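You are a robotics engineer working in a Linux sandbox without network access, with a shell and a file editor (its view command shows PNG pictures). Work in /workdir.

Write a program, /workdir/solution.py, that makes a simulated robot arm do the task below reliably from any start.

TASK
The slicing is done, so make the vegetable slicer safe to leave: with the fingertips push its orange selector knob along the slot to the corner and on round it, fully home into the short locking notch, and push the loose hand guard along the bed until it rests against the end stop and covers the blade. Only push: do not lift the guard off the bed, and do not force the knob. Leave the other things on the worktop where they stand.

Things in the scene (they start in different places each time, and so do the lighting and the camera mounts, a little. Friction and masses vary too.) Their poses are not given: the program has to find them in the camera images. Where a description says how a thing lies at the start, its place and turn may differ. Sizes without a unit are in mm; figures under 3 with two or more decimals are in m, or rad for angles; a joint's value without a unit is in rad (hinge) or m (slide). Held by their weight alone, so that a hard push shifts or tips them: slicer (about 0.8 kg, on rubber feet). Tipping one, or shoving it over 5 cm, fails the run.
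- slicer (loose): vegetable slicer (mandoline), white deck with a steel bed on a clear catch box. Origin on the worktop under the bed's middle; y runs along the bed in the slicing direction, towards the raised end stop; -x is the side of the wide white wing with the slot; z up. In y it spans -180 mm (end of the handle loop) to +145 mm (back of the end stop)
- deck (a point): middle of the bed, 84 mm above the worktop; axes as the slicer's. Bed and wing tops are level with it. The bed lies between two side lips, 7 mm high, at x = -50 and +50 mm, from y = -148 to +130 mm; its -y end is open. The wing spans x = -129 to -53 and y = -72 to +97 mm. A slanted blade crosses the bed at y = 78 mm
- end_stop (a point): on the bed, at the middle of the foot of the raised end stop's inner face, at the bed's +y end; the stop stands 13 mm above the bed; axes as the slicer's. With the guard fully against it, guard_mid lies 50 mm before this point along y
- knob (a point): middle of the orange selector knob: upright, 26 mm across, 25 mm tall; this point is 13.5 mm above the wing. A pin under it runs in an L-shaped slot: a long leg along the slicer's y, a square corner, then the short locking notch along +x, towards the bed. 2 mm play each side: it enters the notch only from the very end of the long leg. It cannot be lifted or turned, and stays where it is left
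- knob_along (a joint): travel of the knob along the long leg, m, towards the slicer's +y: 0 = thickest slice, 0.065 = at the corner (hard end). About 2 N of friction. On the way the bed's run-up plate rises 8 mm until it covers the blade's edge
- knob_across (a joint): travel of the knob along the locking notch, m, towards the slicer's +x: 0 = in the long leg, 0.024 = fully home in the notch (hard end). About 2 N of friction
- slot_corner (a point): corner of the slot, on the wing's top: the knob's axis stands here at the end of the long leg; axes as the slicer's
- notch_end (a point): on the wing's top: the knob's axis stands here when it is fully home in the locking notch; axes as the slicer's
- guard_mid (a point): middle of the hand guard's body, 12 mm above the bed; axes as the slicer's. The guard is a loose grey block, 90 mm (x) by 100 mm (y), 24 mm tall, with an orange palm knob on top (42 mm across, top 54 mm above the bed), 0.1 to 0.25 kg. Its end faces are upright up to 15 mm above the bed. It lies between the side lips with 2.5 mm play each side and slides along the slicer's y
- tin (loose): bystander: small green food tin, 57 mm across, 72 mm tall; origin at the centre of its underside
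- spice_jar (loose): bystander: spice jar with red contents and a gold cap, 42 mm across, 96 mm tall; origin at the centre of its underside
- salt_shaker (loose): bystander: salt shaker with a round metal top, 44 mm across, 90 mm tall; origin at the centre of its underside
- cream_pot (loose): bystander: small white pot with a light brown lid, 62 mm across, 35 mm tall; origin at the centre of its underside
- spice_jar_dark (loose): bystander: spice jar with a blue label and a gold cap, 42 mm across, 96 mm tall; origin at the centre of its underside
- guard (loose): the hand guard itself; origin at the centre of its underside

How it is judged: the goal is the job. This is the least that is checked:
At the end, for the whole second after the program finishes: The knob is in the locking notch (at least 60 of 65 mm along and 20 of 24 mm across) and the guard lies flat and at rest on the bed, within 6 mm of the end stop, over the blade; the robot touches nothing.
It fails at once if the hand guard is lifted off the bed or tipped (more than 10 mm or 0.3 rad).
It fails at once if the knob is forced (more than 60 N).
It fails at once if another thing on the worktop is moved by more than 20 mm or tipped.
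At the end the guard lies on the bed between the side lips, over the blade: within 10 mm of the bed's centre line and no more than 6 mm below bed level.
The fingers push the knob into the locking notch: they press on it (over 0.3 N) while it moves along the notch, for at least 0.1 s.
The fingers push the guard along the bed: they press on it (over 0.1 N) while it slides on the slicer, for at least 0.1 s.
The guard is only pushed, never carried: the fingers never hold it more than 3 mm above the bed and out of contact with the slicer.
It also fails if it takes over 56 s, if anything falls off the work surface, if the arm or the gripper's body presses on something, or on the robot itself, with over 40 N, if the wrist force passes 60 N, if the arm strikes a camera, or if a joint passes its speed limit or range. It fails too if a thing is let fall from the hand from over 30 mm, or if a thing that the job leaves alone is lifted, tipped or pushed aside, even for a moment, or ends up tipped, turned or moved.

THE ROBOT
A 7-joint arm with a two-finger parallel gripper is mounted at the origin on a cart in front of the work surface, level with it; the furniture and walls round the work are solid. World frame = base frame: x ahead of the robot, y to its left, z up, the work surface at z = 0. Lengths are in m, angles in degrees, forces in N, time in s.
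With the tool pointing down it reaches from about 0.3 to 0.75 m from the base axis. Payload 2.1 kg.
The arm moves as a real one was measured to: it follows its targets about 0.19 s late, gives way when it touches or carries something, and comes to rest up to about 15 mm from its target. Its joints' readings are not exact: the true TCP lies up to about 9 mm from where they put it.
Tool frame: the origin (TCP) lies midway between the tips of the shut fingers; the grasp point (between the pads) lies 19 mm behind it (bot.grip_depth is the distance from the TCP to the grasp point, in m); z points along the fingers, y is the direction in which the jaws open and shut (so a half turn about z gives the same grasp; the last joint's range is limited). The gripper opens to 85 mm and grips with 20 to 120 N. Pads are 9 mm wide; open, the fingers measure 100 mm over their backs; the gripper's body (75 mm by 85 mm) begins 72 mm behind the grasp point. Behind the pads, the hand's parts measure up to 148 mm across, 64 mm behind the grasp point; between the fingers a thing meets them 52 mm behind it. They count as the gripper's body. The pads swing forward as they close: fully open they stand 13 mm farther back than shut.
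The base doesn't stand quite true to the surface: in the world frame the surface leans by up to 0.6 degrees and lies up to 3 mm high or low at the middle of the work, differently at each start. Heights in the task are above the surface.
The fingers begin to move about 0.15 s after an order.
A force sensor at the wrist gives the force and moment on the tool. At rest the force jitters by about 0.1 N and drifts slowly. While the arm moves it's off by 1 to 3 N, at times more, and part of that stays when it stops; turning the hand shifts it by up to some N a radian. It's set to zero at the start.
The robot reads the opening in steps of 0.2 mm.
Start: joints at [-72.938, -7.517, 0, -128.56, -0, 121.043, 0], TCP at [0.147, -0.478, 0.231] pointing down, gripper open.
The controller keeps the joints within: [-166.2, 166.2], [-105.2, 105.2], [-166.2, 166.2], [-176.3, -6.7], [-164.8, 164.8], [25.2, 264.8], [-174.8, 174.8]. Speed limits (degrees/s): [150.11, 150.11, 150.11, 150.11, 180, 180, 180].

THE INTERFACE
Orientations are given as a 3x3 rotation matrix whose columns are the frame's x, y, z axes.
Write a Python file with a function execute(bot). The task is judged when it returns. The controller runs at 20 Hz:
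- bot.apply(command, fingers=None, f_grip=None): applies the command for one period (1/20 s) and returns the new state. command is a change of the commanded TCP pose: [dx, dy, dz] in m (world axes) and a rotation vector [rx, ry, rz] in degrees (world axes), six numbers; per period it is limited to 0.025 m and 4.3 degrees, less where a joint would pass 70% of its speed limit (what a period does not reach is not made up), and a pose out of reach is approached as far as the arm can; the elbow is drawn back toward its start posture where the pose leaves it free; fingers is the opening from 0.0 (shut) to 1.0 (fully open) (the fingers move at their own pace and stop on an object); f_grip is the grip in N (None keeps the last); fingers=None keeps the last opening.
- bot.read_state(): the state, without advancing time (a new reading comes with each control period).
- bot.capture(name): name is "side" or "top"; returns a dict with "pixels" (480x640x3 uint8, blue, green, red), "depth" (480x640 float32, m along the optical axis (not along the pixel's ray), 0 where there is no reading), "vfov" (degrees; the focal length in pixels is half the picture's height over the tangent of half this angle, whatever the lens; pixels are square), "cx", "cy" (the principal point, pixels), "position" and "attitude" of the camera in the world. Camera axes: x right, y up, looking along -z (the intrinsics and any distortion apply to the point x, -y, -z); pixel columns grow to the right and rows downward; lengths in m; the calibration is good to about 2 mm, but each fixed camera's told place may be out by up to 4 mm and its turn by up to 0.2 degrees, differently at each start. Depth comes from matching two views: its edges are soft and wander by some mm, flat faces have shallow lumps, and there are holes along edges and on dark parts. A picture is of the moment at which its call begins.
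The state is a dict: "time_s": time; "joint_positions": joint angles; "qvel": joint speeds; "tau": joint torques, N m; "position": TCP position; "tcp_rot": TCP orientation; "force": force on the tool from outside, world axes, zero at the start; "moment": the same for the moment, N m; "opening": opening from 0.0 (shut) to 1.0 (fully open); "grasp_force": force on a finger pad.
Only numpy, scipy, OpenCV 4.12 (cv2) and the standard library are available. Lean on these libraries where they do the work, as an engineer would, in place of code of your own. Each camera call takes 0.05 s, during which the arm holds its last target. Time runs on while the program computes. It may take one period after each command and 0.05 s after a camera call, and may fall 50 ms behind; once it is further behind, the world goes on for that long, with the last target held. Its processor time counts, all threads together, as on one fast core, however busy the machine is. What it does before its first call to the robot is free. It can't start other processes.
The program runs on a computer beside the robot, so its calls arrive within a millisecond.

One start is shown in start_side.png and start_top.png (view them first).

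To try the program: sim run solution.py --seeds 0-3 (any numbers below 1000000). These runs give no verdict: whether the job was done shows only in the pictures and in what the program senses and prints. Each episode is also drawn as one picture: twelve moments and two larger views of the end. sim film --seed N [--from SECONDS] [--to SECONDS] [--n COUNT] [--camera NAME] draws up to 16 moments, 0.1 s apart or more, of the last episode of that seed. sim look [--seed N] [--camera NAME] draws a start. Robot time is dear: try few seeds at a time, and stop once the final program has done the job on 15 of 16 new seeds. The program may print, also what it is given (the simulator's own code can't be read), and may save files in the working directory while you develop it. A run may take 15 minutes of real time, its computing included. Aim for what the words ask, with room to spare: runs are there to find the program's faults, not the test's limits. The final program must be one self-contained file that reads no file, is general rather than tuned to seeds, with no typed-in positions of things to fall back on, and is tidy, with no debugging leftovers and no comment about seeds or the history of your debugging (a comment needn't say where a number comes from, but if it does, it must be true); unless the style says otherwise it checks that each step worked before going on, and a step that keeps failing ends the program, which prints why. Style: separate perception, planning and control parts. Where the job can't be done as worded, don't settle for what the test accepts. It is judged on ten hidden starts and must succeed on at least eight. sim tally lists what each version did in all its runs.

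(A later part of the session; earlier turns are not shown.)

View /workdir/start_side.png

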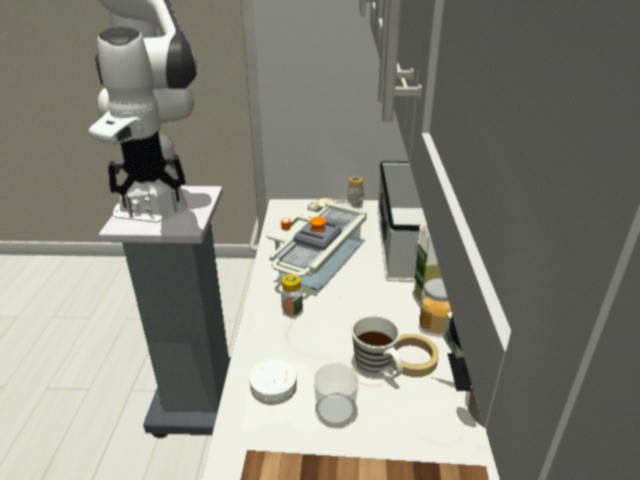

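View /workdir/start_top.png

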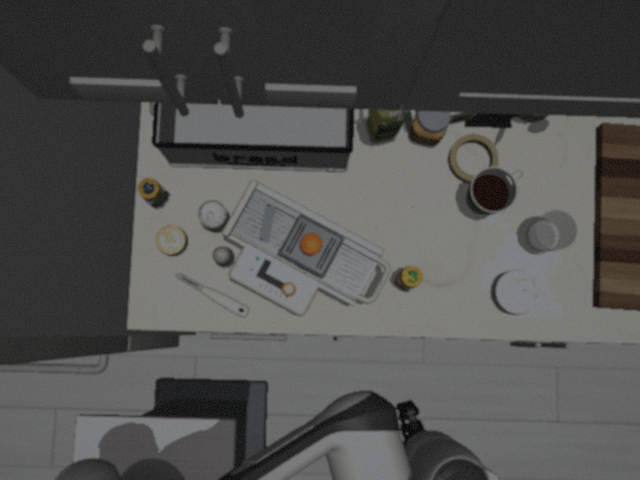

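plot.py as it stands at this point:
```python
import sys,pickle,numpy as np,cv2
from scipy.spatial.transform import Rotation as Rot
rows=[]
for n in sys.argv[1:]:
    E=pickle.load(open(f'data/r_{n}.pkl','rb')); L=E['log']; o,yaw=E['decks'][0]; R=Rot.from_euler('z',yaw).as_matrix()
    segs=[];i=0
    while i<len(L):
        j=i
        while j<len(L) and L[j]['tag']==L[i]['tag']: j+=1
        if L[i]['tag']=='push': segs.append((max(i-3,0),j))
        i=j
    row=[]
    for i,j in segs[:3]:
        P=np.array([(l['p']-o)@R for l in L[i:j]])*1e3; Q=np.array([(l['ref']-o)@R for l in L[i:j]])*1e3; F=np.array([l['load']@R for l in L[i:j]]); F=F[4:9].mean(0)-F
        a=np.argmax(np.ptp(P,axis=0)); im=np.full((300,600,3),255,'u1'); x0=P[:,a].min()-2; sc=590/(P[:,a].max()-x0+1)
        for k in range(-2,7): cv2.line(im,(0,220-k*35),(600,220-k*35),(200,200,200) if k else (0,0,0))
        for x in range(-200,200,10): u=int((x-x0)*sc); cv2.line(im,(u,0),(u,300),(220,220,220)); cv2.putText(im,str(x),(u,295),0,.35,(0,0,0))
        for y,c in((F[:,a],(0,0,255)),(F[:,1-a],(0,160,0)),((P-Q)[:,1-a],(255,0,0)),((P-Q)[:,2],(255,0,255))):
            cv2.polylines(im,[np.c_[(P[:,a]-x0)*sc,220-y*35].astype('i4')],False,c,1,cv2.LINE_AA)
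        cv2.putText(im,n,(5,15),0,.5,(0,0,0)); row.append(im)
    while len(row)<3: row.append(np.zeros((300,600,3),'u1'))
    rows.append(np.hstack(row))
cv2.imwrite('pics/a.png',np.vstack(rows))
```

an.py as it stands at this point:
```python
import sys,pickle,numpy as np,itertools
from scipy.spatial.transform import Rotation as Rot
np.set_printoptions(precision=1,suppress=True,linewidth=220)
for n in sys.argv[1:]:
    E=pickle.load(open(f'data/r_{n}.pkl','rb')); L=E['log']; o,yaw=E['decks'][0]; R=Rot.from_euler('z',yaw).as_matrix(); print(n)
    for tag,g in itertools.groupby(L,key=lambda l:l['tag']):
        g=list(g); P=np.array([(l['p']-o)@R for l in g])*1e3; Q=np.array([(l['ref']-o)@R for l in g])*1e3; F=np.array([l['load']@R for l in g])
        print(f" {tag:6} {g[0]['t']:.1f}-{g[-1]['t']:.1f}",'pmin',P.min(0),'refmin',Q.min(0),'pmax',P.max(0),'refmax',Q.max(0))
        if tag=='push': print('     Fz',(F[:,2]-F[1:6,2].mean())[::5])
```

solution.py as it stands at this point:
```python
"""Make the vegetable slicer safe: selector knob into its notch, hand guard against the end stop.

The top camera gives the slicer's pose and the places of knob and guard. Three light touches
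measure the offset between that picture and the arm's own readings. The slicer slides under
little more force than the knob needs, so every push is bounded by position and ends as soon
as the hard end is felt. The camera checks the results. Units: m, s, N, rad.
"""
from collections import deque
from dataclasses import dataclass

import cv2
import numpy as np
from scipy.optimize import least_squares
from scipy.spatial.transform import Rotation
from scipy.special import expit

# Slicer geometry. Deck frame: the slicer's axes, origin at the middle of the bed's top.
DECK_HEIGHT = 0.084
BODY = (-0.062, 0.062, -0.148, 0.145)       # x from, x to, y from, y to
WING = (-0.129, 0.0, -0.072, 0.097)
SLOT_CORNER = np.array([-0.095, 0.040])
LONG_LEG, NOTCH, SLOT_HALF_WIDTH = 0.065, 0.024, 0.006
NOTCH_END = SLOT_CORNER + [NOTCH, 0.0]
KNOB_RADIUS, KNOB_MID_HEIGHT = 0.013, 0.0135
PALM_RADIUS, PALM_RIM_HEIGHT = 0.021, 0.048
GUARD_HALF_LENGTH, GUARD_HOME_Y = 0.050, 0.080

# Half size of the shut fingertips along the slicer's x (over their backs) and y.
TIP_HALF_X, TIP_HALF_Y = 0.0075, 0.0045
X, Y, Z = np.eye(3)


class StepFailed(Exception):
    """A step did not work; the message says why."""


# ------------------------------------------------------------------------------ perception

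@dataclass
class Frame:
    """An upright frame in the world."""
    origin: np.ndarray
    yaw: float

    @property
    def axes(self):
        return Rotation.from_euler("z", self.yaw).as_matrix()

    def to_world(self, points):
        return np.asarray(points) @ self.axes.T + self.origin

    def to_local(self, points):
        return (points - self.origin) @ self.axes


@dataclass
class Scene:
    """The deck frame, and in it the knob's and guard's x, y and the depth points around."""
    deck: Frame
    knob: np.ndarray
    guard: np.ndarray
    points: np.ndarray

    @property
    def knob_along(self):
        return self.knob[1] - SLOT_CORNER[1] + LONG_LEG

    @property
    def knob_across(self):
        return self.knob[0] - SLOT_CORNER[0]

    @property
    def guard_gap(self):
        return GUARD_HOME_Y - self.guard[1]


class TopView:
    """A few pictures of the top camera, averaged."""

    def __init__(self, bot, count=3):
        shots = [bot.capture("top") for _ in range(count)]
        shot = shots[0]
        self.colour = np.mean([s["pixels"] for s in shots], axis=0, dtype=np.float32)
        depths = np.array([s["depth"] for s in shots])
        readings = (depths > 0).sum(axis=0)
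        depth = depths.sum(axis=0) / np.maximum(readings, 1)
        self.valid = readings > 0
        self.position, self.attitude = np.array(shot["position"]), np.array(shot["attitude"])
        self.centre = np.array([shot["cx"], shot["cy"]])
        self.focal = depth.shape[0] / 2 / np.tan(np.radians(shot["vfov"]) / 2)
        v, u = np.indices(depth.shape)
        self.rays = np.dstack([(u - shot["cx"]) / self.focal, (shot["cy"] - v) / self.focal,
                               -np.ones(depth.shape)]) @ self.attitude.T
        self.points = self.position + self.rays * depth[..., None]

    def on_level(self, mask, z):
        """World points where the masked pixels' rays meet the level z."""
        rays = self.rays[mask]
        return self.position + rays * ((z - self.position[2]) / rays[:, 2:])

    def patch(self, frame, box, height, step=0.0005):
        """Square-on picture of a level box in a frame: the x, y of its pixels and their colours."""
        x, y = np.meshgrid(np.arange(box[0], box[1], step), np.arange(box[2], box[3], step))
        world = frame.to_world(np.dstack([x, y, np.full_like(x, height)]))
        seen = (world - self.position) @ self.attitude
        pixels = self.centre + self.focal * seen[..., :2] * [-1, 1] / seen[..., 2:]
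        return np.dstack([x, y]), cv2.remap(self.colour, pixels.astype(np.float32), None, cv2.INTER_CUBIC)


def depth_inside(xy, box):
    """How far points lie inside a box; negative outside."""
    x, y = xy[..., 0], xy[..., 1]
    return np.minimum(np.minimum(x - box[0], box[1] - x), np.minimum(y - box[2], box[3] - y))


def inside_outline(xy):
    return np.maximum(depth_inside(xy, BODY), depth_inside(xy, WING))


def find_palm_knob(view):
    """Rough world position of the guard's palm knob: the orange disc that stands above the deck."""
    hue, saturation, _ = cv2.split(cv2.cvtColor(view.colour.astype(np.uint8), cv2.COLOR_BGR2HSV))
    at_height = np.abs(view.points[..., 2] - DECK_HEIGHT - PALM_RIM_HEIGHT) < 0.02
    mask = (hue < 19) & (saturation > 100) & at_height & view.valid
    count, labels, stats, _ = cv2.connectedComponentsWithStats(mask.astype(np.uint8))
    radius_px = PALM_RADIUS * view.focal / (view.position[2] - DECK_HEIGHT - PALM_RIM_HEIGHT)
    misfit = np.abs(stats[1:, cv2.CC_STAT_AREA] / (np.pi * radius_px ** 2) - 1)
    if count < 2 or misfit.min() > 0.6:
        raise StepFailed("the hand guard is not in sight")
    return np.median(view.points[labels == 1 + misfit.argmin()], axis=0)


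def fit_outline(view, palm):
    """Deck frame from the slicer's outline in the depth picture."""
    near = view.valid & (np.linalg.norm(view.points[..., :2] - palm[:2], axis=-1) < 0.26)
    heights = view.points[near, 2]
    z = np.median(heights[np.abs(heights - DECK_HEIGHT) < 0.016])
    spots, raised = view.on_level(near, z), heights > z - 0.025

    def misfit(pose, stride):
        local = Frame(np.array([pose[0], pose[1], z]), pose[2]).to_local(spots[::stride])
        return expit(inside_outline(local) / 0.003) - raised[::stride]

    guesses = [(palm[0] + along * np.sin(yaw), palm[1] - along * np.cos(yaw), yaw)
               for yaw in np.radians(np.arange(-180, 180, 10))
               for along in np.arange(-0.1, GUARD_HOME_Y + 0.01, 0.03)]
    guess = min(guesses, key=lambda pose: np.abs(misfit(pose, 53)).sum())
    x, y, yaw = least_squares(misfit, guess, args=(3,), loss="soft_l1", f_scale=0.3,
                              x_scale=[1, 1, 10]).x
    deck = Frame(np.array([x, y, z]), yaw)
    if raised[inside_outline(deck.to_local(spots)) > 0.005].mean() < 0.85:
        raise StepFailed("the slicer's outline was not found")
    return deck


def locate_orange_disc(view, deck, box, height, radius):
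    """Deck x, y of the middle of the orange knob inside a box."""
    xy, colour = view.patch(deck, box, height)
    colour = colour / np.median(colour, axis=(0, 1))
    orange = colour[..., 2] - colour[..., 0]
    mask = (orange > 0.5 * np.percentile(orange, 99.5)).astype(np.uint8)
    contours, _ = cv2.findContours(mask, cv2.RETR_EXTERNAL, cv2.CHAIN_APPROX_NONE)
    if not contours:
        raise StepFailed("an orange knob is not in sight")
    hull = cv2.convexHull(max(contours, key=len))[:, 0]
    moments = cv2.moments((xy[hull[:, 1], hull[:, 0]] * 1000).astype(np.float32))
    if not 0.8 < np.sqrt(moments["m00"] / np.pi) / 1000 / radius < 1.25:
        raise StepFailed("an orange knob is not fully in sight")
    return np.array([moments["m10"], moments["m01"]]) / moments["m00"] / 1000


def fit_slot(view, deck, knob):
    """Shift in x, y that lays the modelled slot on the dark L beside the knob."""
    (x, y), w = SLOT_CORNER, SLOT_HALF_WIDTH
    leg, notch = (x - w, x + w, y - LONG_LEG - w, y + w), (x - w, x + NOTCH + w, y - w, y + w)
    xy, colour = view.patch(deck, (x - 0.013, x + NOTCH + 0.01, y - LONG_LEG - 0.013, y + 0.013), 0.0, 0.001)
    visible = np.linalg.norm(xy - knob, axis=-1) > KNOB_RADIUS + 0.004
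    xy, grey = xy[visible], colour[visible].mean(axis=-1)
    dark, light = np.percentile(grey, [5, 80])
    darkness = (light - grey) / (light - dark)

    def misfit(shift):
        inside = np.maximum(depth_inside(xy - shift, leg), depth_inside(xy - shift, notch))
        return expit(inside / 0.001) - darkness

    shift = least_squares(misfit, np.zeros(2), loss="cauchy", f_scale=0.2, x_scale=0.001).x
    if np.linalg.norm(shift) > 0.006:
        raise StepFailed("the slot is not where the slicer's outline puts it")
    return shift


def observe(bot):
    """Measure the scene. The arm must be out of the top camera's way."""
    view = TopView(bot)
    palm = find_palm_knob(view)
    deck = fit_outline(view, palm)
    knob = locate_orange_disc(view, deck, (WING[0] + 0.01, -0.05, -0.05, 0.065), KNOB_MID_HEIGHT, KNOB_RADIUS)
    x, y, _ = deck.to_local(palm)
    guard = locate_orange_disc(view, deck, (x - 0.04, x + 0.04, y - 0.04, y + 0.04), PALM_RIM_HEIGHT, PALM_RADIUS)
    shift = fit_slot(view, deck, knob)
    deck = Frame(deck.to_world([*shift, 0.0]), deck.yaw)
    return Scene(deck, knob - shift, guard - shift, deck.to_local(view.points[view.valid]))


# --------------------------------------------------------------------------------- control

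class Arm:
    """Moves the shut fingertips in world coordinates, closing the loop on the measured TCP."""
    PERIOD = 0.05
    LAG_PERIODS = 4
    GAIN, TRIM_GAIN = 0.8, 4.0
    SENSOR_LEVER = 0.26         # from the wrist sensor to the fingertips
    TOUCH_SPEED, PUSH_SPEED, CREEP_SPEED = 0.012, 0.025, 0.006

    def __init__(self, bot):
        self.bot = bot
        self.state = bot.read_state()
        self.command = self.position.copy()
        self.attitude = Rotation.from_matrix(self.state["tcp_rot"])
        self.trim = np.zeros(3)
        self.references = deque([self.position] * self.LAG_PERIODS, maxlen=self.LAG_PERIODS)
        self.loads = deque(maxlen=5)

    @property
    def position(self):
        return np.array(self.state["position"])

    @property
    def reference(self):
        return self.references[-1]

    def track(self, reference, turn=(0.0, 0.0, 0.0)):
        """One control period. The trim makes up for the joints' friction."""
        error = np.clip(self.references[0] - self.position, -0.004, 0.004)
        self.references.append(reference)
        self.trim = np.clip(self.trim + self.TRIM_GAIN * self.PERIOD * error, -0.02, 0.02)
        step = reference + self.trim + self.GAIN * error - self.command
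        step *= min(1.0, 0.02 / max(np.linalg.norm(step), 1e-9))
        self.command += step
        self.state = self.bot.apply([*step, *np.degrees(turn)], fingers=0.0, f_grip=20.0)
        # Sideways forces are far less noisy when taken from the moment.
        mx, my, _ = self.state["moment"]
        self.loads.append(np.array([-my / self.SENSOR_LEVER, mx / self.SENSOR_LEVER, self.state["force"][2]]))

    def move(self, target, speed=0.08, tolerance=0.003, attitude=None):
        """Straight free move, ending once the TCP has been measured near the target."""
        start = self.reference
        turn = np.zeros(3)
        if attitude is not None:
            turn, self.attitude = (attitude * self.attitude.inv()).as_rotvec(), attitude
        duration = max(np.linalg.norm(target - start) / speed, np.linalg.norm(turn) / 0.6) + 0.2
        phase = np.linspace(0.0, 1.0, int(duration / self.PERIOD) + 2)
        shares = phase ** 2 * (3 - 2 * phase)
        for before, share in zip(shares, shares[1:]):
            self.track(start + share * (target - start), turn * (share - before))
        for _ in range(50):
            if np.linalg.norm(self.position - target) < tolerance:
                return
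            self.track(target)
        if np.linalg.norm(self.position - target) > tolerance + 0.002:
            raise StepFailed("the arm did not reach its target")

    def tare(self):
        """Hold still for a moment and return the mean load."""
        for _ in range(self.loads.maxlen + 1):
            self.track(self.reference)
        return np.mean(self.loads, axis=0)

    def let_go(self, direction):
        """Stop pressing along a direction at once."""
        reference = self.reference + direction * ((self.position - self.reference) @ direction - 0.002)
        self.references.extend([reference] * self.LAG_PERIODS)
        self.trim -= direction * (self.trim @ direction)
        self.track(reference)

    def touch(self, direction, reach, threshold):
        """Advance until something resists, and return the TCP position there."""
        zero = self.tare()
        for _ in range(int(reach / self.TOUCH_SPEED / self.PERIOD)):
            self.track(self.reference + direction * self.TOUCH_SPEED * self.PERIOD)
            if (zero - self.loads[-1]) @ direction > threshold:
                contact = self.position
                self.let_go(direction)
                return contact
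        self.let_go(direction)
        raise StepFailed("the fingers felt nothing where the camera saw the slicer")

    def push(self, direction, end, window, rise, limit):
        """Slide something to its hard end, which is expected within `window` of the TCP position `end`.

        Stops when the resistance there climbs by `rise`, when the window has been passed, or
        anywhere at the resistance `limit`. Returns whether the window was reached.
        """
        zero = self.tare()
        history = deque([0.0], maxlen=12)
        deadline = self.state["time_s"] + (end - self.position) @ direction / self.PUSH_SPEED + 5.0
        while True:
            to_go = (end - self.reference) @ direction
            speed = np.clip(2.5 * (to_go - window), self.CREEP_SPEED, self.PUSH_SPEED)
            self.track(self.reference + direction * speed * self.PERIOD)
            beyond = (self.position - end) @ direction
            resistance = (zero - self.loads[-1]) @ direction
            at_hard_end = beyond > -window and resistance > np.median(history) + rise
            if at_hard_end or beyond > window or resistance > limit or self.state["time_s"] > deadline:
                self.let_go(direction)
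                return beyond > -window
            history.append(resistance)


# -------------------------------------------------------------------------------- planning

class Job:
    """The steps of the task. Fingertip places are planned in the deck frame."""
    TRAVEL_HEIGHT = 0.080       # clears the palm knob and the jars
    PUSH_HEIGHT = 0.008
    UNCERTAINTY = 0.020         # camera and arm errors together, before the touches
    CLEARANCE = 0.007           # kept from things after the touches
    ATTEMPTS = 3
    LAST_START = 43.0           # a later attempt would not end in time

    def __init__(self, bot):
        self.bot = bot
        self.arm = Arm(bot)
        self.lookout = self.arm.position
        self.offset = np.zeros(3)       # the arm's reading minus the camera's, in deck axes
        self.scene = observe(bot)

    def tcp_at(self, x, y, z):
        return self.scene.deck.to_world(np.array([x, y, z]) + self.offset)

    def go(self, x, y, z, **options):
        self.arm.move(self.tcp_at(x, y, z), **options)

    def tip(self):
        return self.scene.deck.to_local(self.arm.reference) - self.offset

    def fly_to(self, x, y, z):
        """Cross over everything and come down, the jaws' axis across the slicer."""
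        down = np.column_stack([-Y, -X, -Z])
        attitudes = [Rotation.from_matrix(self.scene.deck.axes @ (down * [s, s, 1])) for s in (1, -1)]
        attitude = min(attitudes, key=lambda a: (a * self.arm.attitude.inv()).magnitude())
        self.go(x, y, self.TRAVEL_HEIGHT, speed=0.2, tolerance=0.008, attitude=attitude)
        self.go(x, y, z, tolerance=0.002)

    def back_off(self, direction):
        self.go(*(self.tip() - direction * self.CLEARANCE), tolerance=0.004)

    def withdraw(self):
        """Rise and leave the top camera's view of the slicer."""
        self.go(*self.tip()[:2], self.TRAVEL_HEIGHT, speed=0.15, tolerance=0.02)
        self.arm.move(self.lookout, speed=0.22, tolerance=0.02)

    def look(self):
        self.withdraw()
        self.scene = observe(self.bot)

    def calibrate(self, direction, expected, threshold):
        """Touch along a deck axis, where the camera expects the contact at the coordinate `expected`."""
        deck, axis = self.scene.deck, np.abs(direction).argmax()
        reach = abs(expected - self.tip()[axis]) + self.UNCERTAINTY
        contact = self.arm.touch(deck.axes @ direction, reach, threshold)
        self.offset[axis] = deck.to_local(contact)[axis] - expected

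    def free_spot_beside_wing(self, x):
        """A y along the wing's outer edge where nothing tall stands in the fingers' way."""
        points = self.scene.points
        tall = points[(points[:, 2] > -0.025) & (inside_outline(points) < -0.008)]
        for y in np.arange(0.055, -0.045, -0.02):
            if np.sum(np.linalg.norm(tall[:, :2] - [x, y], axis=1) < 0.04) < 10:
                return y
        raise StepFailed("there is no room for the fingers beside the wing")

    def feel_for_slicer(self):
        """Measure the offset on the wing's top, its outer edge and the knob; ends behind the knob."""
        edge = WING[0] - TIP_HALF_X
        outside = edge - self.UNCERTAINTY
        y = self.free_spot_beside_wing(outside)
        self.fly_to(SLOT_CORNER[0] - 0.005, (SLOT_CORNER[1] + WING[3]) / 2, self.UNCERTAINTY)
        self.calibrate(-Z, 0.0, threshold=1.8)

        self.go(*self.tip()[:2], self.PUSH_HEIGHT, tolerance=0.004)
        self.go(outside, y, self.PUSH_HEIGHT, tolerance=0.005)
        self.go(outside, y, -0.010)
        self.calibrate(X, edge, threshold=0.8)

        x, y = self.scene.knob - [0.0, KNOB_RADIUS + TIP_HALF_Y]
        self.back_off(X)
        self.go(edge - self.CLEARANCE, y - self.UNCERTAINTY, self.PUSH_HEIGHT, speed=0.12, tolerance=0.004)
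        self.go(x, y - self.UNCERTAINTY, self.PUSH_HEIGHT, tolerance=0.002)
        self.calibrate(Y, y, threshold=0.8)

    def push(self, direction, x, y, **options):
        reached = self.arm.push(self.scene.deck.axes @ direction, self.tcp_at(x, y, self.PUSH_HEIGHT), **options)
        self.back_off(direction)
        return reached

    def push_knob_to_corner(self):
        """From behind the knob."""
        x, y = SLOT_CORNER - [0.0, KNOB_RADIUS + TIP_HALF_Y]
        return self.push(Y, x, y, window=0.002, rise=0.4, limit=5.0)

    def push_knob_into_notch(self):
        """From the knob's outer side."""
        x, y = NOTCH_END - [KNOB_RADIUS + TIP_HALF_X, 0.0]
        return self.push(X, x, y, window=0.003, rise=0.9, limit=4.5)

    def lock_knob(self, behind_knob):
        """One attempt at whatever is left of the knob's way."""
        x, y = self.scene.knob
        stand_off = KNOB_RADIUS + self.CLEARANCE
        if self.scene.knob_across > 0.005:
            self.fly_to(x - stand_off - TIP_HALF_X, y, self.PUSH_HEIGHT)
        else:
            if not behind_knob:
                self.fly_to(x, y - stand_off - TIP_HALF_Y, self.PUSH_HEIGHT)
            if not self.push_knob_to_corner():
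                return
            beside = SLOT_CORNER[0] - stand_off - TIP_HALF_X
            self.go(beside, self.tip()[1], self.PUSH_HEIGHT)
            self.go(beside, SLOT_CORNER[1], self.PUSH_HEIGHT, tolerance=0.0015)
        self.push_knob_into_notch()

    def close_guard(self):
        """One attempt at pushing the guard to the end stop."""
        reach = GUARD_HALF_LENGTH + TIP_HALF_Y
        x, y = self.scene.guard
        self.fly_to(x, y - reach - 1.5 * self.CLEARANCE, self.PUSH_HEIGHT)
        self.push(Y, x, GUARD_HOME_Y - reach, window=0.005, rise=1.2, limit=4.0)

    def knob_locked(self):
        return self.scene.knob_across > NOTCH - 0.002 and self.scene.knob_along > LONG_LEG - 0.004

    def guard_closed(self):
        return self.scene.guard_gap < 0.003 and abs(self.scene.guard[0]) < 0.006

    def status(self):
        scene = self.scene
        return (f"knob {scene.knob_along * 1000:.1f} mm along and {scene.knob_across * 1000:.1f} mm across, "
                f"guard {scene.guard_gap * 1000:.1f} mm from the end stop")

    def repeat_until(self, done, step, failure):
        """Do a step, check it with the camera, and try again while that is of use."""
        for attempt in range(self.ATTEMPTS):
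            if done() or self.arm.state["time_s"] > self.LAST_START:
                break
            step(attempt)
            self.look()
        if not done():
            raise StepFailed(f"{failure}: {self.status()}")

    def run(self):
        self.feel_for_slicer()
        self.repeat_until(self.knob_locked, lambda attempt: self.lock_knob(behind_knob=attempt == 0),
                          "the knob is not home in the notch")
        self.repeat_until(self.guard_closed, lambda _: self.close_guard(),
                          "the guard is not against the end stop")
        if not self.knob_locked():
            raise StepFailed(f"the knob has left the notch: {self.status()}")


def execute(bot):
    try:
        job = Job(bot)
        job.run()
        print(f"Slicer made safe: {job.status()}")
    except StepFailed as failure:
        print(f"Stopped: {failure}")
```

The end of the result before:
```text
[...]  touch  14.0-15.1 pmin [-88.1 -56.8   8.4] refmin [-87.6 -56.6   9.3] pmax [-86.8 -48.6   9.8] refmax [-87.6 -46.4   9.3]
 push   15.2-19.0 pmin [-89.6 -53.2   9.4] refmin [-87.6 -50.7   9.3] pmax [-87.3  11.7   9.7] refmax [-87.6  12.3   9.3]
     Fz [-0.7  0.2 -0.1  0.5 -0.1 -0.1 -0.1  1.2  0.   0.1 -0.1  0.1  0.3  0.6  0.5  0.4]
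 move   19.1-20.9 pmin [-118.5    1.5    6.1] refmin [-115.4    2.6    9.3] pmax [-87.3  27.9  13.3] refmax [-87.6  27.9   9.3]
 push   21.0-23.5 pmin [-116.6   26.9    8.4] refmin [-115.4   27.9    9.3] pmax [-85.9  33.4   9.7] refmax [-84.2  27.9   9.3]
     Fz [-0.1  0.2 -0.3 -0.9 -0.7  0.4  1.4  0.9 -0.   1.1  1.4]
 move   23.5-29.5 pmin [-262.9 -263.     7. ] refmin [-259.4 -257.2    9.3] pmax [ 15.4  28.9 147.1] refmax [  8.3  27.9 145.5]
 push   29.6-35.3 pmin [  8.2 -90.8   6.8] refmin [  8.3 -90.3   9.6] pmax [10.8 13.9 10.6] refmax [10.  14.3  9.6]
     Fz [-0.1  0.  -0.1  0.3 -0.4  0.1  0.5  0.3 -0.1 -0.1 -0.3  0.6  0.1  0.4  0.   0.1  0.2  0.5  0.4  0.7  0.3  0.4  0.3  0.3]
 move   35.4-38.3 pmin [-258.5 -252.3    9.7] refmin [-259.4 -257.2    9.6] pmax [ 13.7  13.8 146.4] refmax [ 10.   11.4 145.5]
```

```bash
cd /workdir; python3 - <<'E'
s=open('solution.py').read()
def r(a,b):
    global s
    assert s.count(a)==1,a
    s=s.replace(a,b)
r("WING = (-0.129, 0.0, -0.072, 0.097)\n","WING = (-0.129, 0.0, -0.072, 0.097)\nWING_EDGE_FELT = -0.123                     # x at which the wing's outer edge stops a finger\n")
r("""# Half size of the shut fingertips along the slicer's x (over their backs) and y.
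TIP_HALF_X, TIP_HALF_Y = 0.0075, 0.0045""","""# Half size of the shut fingers along the slicer's x (over their backs) and y. In y they widen
# from the tips; the figure holds for the height at which they meet knob and guard.
TIP_HALF_X, TIP_HALF_Y = 0.0075, 0.008""")
r("    TOUCH_SPEED, PUSH_SPEED, CREEP_SPEED = 0.012, 0.025, 0.006\n","    CREEP_SPEED = 0.006\n")
r("def touch(self, direction, reach, threshold):","def touch(self, direction, reach, speed, threshold):")
r("int(reach / self.TOUCH_SPEED / self.PERIOD)","int(reach / speed / self.PERIOD)")
r("direction * self.TOUCH_SPEED * self.PERIOD","direction * speed * self.PERIOD")
r("def push(self, direction, end, window, rise, limit):","def push(self, direction, end, speed, window, rise, limit):")
r("""        anywhere at the resistance `limit`. Returns whether the window was reached.
""","""        anywhere at the resistance `limit`. Returns whether the window was reached.
""")
r("""        deadline = self.state["time_s"] + (end - self.position) @ direction / self.PUSH_SPEED + 5.0
""","""        length = (end - self.reference) @ direction
        heading = (end - self.reference) / length
        deadline = self.state["time_s"] + length / speed + 5.0
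""")
r("""            speed = np.clip(2.5 * (to_go - window), self.CREEP_SPEED, self.PUSH_SPEED)
            self.track(self.reference + direction * speed * self.PERIOD)""","""            pace = np.clip(2.5 * (to_go - window), self.CREEP_SPEED, speed)
            self.track(self.reference + heading * pace * self.PERIOD)""")
r("""    PUSH_HEIGHT = 0.008
""","""    PUSH_HEIGHT = 0.008
    SINK = 0.003                # sinking along the long leg makes the pads' friction load the slicer's feet
""")
r("CLEARANCE = 0.007 ","CLEARANCE = 0.009 ")
r("LAST_START = 43.0 ","LAST_START = 45.0 ")
r("speed=0.2, tolerance=0.008","speed=0.24, tolerance=0.008")
r("speed=0.22, tolerance=0.02","speed=0.25, tolerance=0.02")
r("def calibrate(self, direction, expected, threshold):","def calibrate(self, direction, expected, speed=0.015, threshold=0.8):")
r("reach, threshold)\n        self.offset","reach, speed, threshold)\n        self.offset")
a=s.index("        edge = WING[0] - TIP_HALF_X"); b=s.index("    def push(self, direction, x, y")
s=s[:a]+"""        outside = WING[0] - TIP_HALF_X - self.UNCERTAINTY
        y = self.free_spot_beside_wing(outside)
        self.fly_to(SLOT_CORNER[0], SLOT_CORNER[1] + 0.025, self.UNCERTAINTY)
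        self.calibrate(-Z, 0.0, speed=0.010, threshold=3.0)

        height = self.PUSH_HEIGHT + self.SINK
        self.go(*self.tip()[:2], height, tolerance=0.005)
        self.go(outside, y, height, speed=0.12, tolerance=0.005)
        self.go(outside, y, -0.010, tolerance=0.004)
        self.calibrate(X, WING_EDGE_FELT - TIP_HALF_X)

        outside = WING[0] - TIP_HALF_X - self.CLEARANCE
        self.go(outside, *self.tip()[1:], tolerance=0.005)
        x, y = self.scene.knob - [0.0, KNOB_RADIUS + TIP_HALF_Y]
        self.go(outside, y - self.UNCERTAINTY, height, speed=0.12, tolerance=0.005)
        self.go(x, y - self.UNCERTAINTY, height, tolerance=0.002)
        self.calibrate(Y, y)

"""+s[b:]
r("window=0.002, rise=0.4, limit=5.0","speed=0.025, window=0.003, rise=0.4, limit=5.0")
r("window=0.003, rise=0.9, limit=4.5","speed=0.02, window=0.003, rise=0.8, limit=3.7")
r("self.fly_to(x, y - stand_off - TIP_HALF_Y, self.PUSH_HEIGHT)","self.fly_to(x, y - stand_off - TIP_HALF_Y, self.PUSH_HEIGHT + self.SINK)")
r("""        x, y = self.scene.guard
        self.fly_to(x, y - reach - 1.5 * self.CLEARANCE, self.PUSH_HEIGHT)
        self.push(Y, x, GUARD_HOME_Y - reach, window=0.005, rise=1.2, limit=4.0)""","""        self.fly_to(0.0, self.scene.guard[1] - reach - 1.5 * self.CLEARANCE, self.PUSH_HEIGHT)
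        self.push(Y, 0.0, GUARD_HOME_Y - reach, speed=0.035, window=0.005, rise=1.2, limit=4.0)""")
open('solution.py','w').write(s)
E
sh mkdbg.sh; sim run dbg.py --seeds 0,4,5,6 | tee out.txt; python3 plot.py $(awk '/  log /{print $2}' out.txt);  python3 an.py $(awk '/  log /{print $2}' out.txt) | grep Fz
```

View /workdir/pics/a.png

```text
seed 0: ran (40.44 s, 0.24 s of it while the program computed)
  peaks (forces smoothed over 0.04 s; joint_speed as a share of its limit): {'wrist_N': 4.69, 'joint_speed': 0.38}
  printed:
      see t=0.2 along 2.0 across 0.6 gap 93.7 gx -1.4 shift [0. 0. 0.] yaw -22.7 [ 0.5   -0.304  0.089]
      touch t=3.1-5.7 last [0.33 1.82 2.37 3.19 4.42] max_before 0.72
      touch t=7.7-10.0 last [0.11 0.04 0.01 2.12 2.84] max_before 0.12
      touch t=13.9-15.3 last [0.1  0.04 0.13 2.55 2.3 ] max_before 0.07
      offset [ 1.6 -7.   0.2]
      push t=15.3-19.4 last [2.33 2.43 2.32 2.83 3.03] max_before 2.87 beyond 0.8 err [-0.2  0.8 -0.1] True
      push t=21.9-24.9 last [3.06 3.09 2.99 3.15 3.39] max_before 2.47 beyond 0.0 err [ 0.  -0.2 -0.3] True
      see t=28.1 along 65.3 across 24.2 gap 93.7 gx -1.4 shift [-0.   0.   0.8] yaw -22.6 
      push t=31.0-36.0 last [0.61 0.55 0.51 2.04 1.31] max_before 1.80 beyond 0.9 err [0.  0.9 0. ] True
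      see t=39.1 along 65.4 across 24.0 gap -0.1 gx -3.4 shift [-0.  -0.3  0.3] yaw -22.9 
    Slicer made safe: knob 65.4 mm along and 24.0 mm across, guard -0.1 mm from the end stop
      log 500_304
seed 4: ran (39.93 s, 0.33 s of it while the program computed)
  peaks (forces smoothed over 0.04 s; joint_speed as a share of its limit): {'wrist_N': 5.99, 'joint_speed': 0.41}
  printed:
      see t=0.2 along 10.9 across 0.4 gap 97.6 gx -0.8 shift [0. 0. 0.] yaw -30.0 [ 0.528 -0.349  0.082]
      touch t=3.2-5.2 last [0.25 0.31 0.   4.32 5.32] max_before 0.61
      touch t=7.2-10.0 last [0.12 0.14 0.09 1.97 2.14] max_before 0.18
      touch t=12.7-14.2 last [0.13 0.03 0.05 0.92 2.42] max_before 0.08
      offset [ 8.7 -5.2  6.8]
      push t=14.2-18.1 last [2.42 2.5  2.45 3.26 3.92] max_before 2.87 beyond 1.3 err [-0.7  1.3  0.3] True
      push t=21.0-23.9 last [2.25 2.25 2.24 3.07 2.91] max_before 2.43 beyond -0.1 err [-0.1 -0.1 -0.1] True
      see t=27.2 along 65.7 across 24.7 gap 97.4 gx -0.8 shift [-0.2 -0.2  0.8] yaw -30.0 
      push t=30.1-35.4 last [0.38 0.46 0.44 1.61 1.72] max_before 1.65 beyond 1.0 err [-0.   1.  -0.1] True
      see t=38.6 along 65.8 across 24.6 gap -0.1 gx -3.0 shift [-0.2 -0.5  0.7] yaw -30.2 
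    Slicer made safe: knob 65.8 mm along and 24.6 mm across, guard -0.1 mm from the end stop
      log 528_349
seed 5: ran (39.17 s, 0.32 s of it while the program computed)
  peaks (forces smoothed over 0.04 s; joint_speed as a share of its limit): {'wrist_N': 5.13, 'joint_speed': 0.41}
  printed:
      see t=0.3 along 26.5 across 0.9 gap 96.6 gx -2.1 shift [0. 0. 0.] yaw -26.9 [ 0.528 -0.392  0.082]
      touch t=3.1-5.3 last [-0.33  0.13 -0.27  7.64  4.41] max_before 0.62
      touch t=7.7-10.1 last [0.09 0.06 0.06 1.84 1.36] max_before 0.18
      touch t=13.8-15.2 last [0.09 0.06 0.1  2.47 2.25] max_before 0.13
      offset [ 4.6 -6.1  3. ]
      push t=15.2-18.3 last [2.42 2.4  2.38 2.86 3.  ] max_before 2.89 beyond 0.4 err [-0.2  0.4  0.2] True
      push t=20.4-23.4 last [2.37 3.12 2.98 3.25 3.48] max_before 2.63 beyond 0.0 err [ 0.  -0.3 -0.1] True
      see t=26.5 along 65.6 across 24.7 gap 96.6 gx -2.2 shift [ 0.  -0.   0.3] yaw -26.8 
      push t=29.5-34.7 last [0.43 0.4  0.37 1.79 1.8 ] max_before 0.71 beyond 0.8 err [-0.   0.8  0.1] True
      see t=37.9 along 65.6 across 24.7 gap -0.1 gx -3.6 shift [ 0.1 -0.  -0.3] yaw -26.8 
    Slicer made safe: knob 65.6 mm along and 24.7 mm across, guard -0.1 mm from the end stop
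      log 528_392
seed 6: ran (39.38 s, 0.23 s of it while the program computed)
  peaks (forces smoothed over 0.04 s; joint_speed as a share of its limit): {'wrist_N': 5.06, 'joint_speed': 0.4}
  printed:
      see t=0.2 along 4.4 across 0.5 gap 88.4 gx -0.4 shift [0. 0. 0.] yaw -25.0 [ 0.508 -0.394  0.091]
      touch t=2.9-5.7 last [0.26 0.47 0.57 3.8  4.45] max_before 0.44
      touch t=7.7-10.0 last [0.11 0.12 0.1  2.56 2.24] max_before 0.13
      touch t=13.7-15.1 last [0.07 0.04 0.75 2.35 2.33] max_before 0.10
      offset [ 2.2 -5.4 -1.9]
      push t=15.2-19.1 last [2.39 2.39 2.41 3.95 3.79] max_before 2.80 beyond 0.5 err [0.2 0.5 0.1] True
      push t=21.5-24.5 last [2.28 2.24 2.79 3.16 2.91] max_before 2.56 beyond -0.1 err [-0.1 -0.1 -0.3] True
      see t=27.5 along 65.2 across 24.4 gap 88.6 gx -0.5 shift [-0.   0.2  1. ] yaw -24.9 
      push t=30.3-35.0 last [0.39 0.41 0.61 1.75 1.11] max_before 0.90 beyond 0.1 err [-0.1  0.1 -0.1] True
      see t=38.1 along 65.3 across 24.3 gap 0.2 gx -3.7 shift [-0.1 -0.3  1.6] yaw -25.2 
    Slicer made safe: knob 65.3 mm along and 24.3 mm across, guard 0.2 mm from the end stop
      log 508_394
seed 0 drawn, picture: /workdir/pics/film_18_0.png
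seed 4 drawn, picture: /workdir/pics/film_18_4.png
seed 5 drawn, picture: /workdir/pics/film_18_5.png
seed 6 drawn, picture: /workdir/pics/film_18_6.png
4 run
     Fz [-0.5 -0.1  0.   0.8  1.3  1.1  2.   3.3  3.   3.1  3.4  3.1  3.8  3.6  3.3  3.2  3.3]
     Fz [ 0.1 -0.1 -0.3 -0.2  1.8  1.5  1.3  1.3  1.1  1.   0.8  0.5  1.3]
     Fz [-0.1  0.2  0.3  0.1 -0.2  0.2  1.6  0.7  0.2 -0.   0.3  0.2  0.4  0.2  0.3  0.3  0.4  0.4  0.3  0.4  0.7]
     Fz [-0.3  0.4 -0.5  0.5  0.6  1.2  1.6  1.3  2.2  3.3  2.   2.5  2.6  2.5  2.7  2.7]
     Fz [-0.2  0.   0.  -0.1  1.4  0.8  1.4  1.9  1.6  1.8  1.4  1.4]
     Fz [ 0.   0.   0.2  0.3  0.1 -0.2  1.3  0.2 -0.3  0.5  0.6  0.2  0.4  0.   0.4  0.2  0.   0.1  0.  -0.1 -0.2  0.1]
     Fz [-0.2  0.1 -0.6  1.5  1.8  2.6  3.5  4.5  3.9  3.7  3.5  3.7  4.4]
     Fz [-0.  -0.   0.   0.7  2.4  3.   1.9  1.7  1.8  2.   1.6  1.2  1.8]
     Fz [ 0.1  0.1  0.4  0.3 -0.1  0.4  1.1  0.2 -0.5 -0.2  0.   0.3  0.3 -0.1  0.2  0.2  0.2  0.   0.3  0.4  0.4]
     Fz [-0.2  0.1  0.2  1.6  2.2  1.4  2.5  3.7  3.5  3.7  3.3  3.4  3.3  3.3  3.5  3.5]
     Fz [ 0.4  0.   0.  -0.3  2.1  2.   2.   1.9  1.5  1.7  1.1  1. ]
     Fz [ 0.2 -0.1 -0.3 -0.  -0.6 -0.4  1.   1.1  1.5  0.3  0.6  0.4  0.2  0.   0.2 -0.1 -0.5 -0.5 -0.6]
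```

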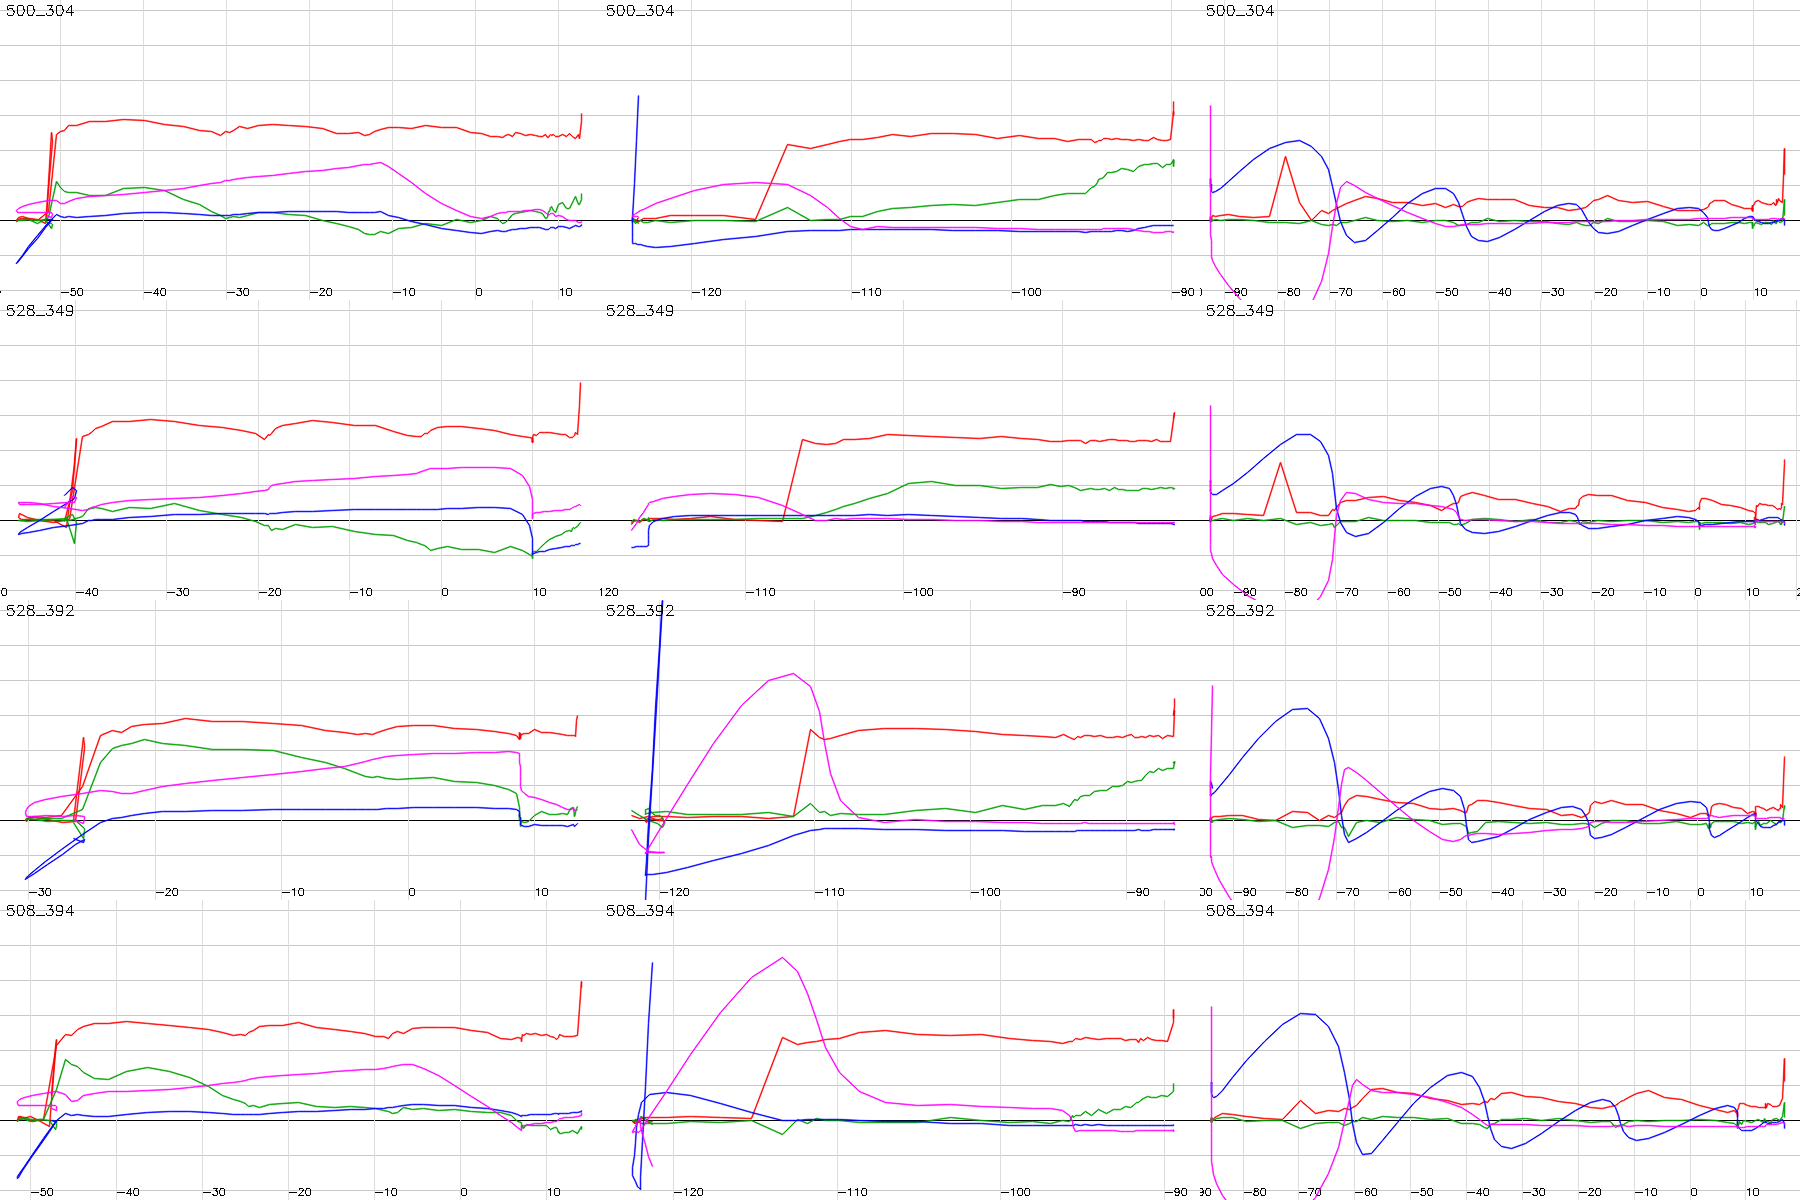

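```bash
cd /workdir; python3 - <<'E'
s=open('solution.py').read()
def r(a,b):
    global s
    assert s.count(a)==1,a
    s=s.replace(a,b)
r("GUARD_HALF_LENGTH, GUARD_HOME_Y = 0.050, 0.080\n","GUARD_HALF_LENGTH, GUARD_HOME_Y = 0.050, 0.080\nKNOB_FRICTION, GUARD_FRICTION = 2.4, 0.4     # typical resistance to sliding\n")
r("def push(self, direction, end, speed, window, rise, limit):","def push(self, direction, end, speed, window, friction, rise, limit):")
r("""        Stops when the resistance there climbs by `rise`, when the window has been passed, or
        anywhere at the resistance `limit`. Returns whether the window was reached.
""","""        Stops when the resistance there climbs `rise` above the sliding friction (as felt, but at
        least `friction`), when the window has been passed, or anywhere at the resistance `limit`.
        Returns whether the window was reached.
""")
r("""        heading = (end - self.reference) / length
""","""        sideways = end - self.reference - length * direction
        heading = direction + sideways / max(length, 0.03)
""")
r("resistance > np.median(history) + rise","resistance > max(np.median(history), friction) + rise")
r("LAST_START = 45.0 ","LAST_START = 44.5 ")
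r("""        self.scene = observe(bot)

""","""        self.scene = observe(bot)
        self.first_deck = self.scene.deck

""")
r('"""Measure the offset on the wing\'s top, its outer edge and the knob; ends behind the knob."""','"""Measure the offset on the wing\'s top and its outer edge, then go round behind the knob."""')
r("""        x, y = self.scene.knob - [0.0, KNOB_RADIUS + TIP_HALF_Y]
        self.go(outside, y - self.UNCERTAINTY, height, speed=0.12, tolerance=0.005)
        self.go(x, y - self.UNCERTAINTY, height, tolerance=0.002)
        self.calibrate(Y, y)
""","""        x, y, _ = self.place_behind_knob()
        self.go(outside, y, height, speed=0.12, tolerance=0.005)
        self.go(x, y, height, tolerance=0.002)

    def place_behind_knob(self):
        x, y = self.scene.knob
        return x, y - KNOB_RADIUS - TIP_HALF_Y - self.UNCERTAINTY, self.PUSH_HEIGHT + self.SINK
""")
a=s.index("    def push_knob_to_corner"); b=s.index("    def close_guard")
s=s[:a]+'''    def push_knob_to_corner(self):
        """From behind the knob. The first touch on it gives the offset along the slicer."""
        reach = KNOB_RADIUS + TIP_HALF_Y
        self.calibrate(Y, self.scene.knob[1] - reach)
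        return self.push(Y, SLOT_CORNER[0], SLOT_CORNER[1] - reach,
                         speed=0.025, window=0.003, friction=KNOB_FRICTION, rise=0.4, limit=5.0)

    def lock_knob(self, behind_knob):
        """One attempt at whatever is left of the knob's way."""
        reach = KNOB_RADIUS + TIP_HALF_X
        x, y = self.scene.knob
        if self.scene.knob_across > 0.005 and not behind_knob:
            self.fly_to(x - reach - self.CLEARANCE, y, self.PUSH_HEIGHT)
        else:
            if not behind_knob:
                self.fly_to(*self.place_behind_knob())
            if not self.push_knob_to_corner():
                return
            beside = SLOT_CORNER[0] - reach - self.CLEARANCE
            self.go(beside, self.tip()[1], self.PUSH_HEIGHT)
            self.go(beside, SLOT_CORNER[1], self.PUSH_HEIGHT, tolerance=0.0015)
        self.push(X, NOTCH_END[0] - reach, NOTCH_END[1],
                  speed=0.02, window=0.003, friction=KNOB_FRICTION, rise=0.7, limit=3.7)

'''+s[b:]
r("self.push(Y, 0.0, GUARD_HOME_Y - reach, speed=0.035, window=0.005, rise=1.2, limit=4.0)","self.push(Y, 0.0, GUARD_HOME_Y - reach,\n                  speed=0.03, window=0.005, friction=GUARD_FRICTION, rise=1.2, limit=4.0)")
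r("""        scene = self.scene
""","""        scene = self.scene
        shift = np.linalg.norm((scene.deck.origin - self.first_deck.origin)[:2])
""")
r("""mm from the end stop")""","""mm from the end stop, slicer moved {shift * 1000:.1f} mm")""")
open('solution.py','w').write(s)
E
sh mkdbg.sh; cat dbg.py > f1.py; cat >> f1.py <<'E'
_c=Job.calibrate; N=[0]
def c(self,d,*a,**k):
    _c(self,d,*a,**k)
    if d[1]==1 and not N[0]: N[0]=1; self.offset[1]-=.008
Job.calibrate=c
E
cat dbg.py > f2.py; cat >> f2.py <<'E'
_p=Job.push; N=[0]
def p(self,d,x,y,**k):
    if d[0]==1 and not N[0]: N[0]=1; x-=.007
    return _p(self,d,x,y,**k)
Job.push=p
E
sim run f1.py --seeds 7; sim run f2.py --seeds 8
```

```text
seed 7: ran (53.93 s, 0.47 s of it while the program computed)
  peaks (forces smoothed over 0.04 s; joint_speed as a share of its limit): {'wrist_N': 5.64, 'joint_speed': 0.38}
  printed:
      see t=0.3 along 17.1 across 0.1 gap 98.2 gx -2.2 shift [0. 0. 0.] yaw -19.2 [ 0.49  -0.414  0.083]
      touch t=2.9-5.0 last [ 0.59 -0.04  1.51  4.01  4.86] max_before 0.83
      touch t=7.0-9.3 last [0.1  0.16 0.28 2.25 2.08] max_before 0.12
      offset [1.2 0.  4.2]
      touch t=12.8-14.2 last [0.09 0.06 0.04 1.58 2.39] max_before 0.08
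      push t=14.2-17.8 last [2.43 2.43 2.33 2.45 2.43] max_before 2.78 beyond 3.2 err [-0.2  3.2 -1. ] True
      push t=21.6-22.8 last [2.18 2.22 2.28 3.76 5.58] max_before 1.80 beyond -20.7 err [-20.7  -0.3   0. ] False
      see t=25.6 along 61.0 across 5.0 gap 98.2 gx -2.1 shift [-0.2 -0.   0.2] yaw -19.2 
      touch t=28.2-30.5 last [-0.07 -0.04  0.04  1.21  1.18] max_before 0.05
      push t=30.5-32.1 last [2.62 2.54 2.54 4.53 4.02] max_before 2.50 beyond 0.1 err [4.9 0.1 2.9] True
      push t=35.7-38.8 last [3.05 3.05 2.97 3.29 3.41] max_before 2.48 beyond -0.3 err [-0.3 -0.4 -0.4] True
      see t=41.6 along 64.5 across 24.6 gap 98.4 gx -2.2 shift [-0.1  0.2  0.3] yaw -19.1 
      push t=44.4-49.6 last [0.91 0.85 0.87 2.51 2.55] max_before 1.77 beyond -1.2 err [ 0.1 -1.2  0.1] True
      see t=52.6 along 64.5 across 24.7 gap 1.2 gx -3.2 shift [-0.1  0.4 -0.1] yaw -19.1 
    Slicer made safe: knob 64.5 mm along and 24.7 mm across, guard 1.2 mm from the end stop, slicer moved 0.4 mm
      log 490_414
seed 7 drawn, picture: /workdir/pics/film_19_7.png
1 run
seed 8: ran (48.27 s, 0.32 s of it while the program computed)
  peaks (forces smoothed over 0.04 s; joint_speed as a share of its limit): {'wrist_N': 5.52, 'joint_speed': 0.37}
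  printed:
      see t=0.3 along 18.2 across 0.7 gap 96.3 gx 0.1 shift [0. 0. 0.] yaw -18.2 [ 0.476 -0.376  0.084]
      touch t=2.9-5.4 last [1.61 1.76 2.67 3.6  4.63] max_before 0.81
      touch t=7.4-9.7 last [0.13 0.01 0.04 2.94 1.95] max_before 0.10
      offset [3.4 0.  2.3]
      touch t=13.3-14.7 last [0.09 0.06 0.06 1.26 2.44] max_before 0.15
      push t=14.8-18.1 last [2.46 2.4  2.49 3.62 3.57] max_before 2.80 beyond 0.3 err [0.2 0.3 0. ] True
      push t=21.8-24.8 last [2.27 2.26 2.29 2.29 2.23] max_before 2.43 beyond 3.2 err [ 3.2 -0.3  0. ] True
      see t=27.7 along 65.0 across 21.6 gap 96.5 gx -0.0 shift [-0.   0.2  0.8] yaw -18.1 
      push t=30.5-32.5 last [2.33 2.3  2.33 5.11 4.68] max_before 2.33 beyond 0.1 err [ 0.1  0.7 -0. ] True
      see t=35.4 along 64.9 across 24.4 gap 96.5 gx -0.0 shift [-0.   0.2  0.7] yaw -18.1 
      push t=38.1-43.8 last [1.67 2.01 2.2  2.7  3.33] max_before 1.17 beyond 0.7 err [-0.5  0.7  0.2] True
      see t=47.0 along 65.1 across 24.3 gap -0.1 gx -3.2 shift [-0.  -0.   0.8] yaw -18.2 
    Slicer made safe: knob 65.1 mm along and 24.3 mm across, guard -0.1 mm from the end stop, slicer moved 0.0 mm
      log 476_376
seed 8 drawn, picture: /workdir/pics/film_20_8.png
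1 run
```

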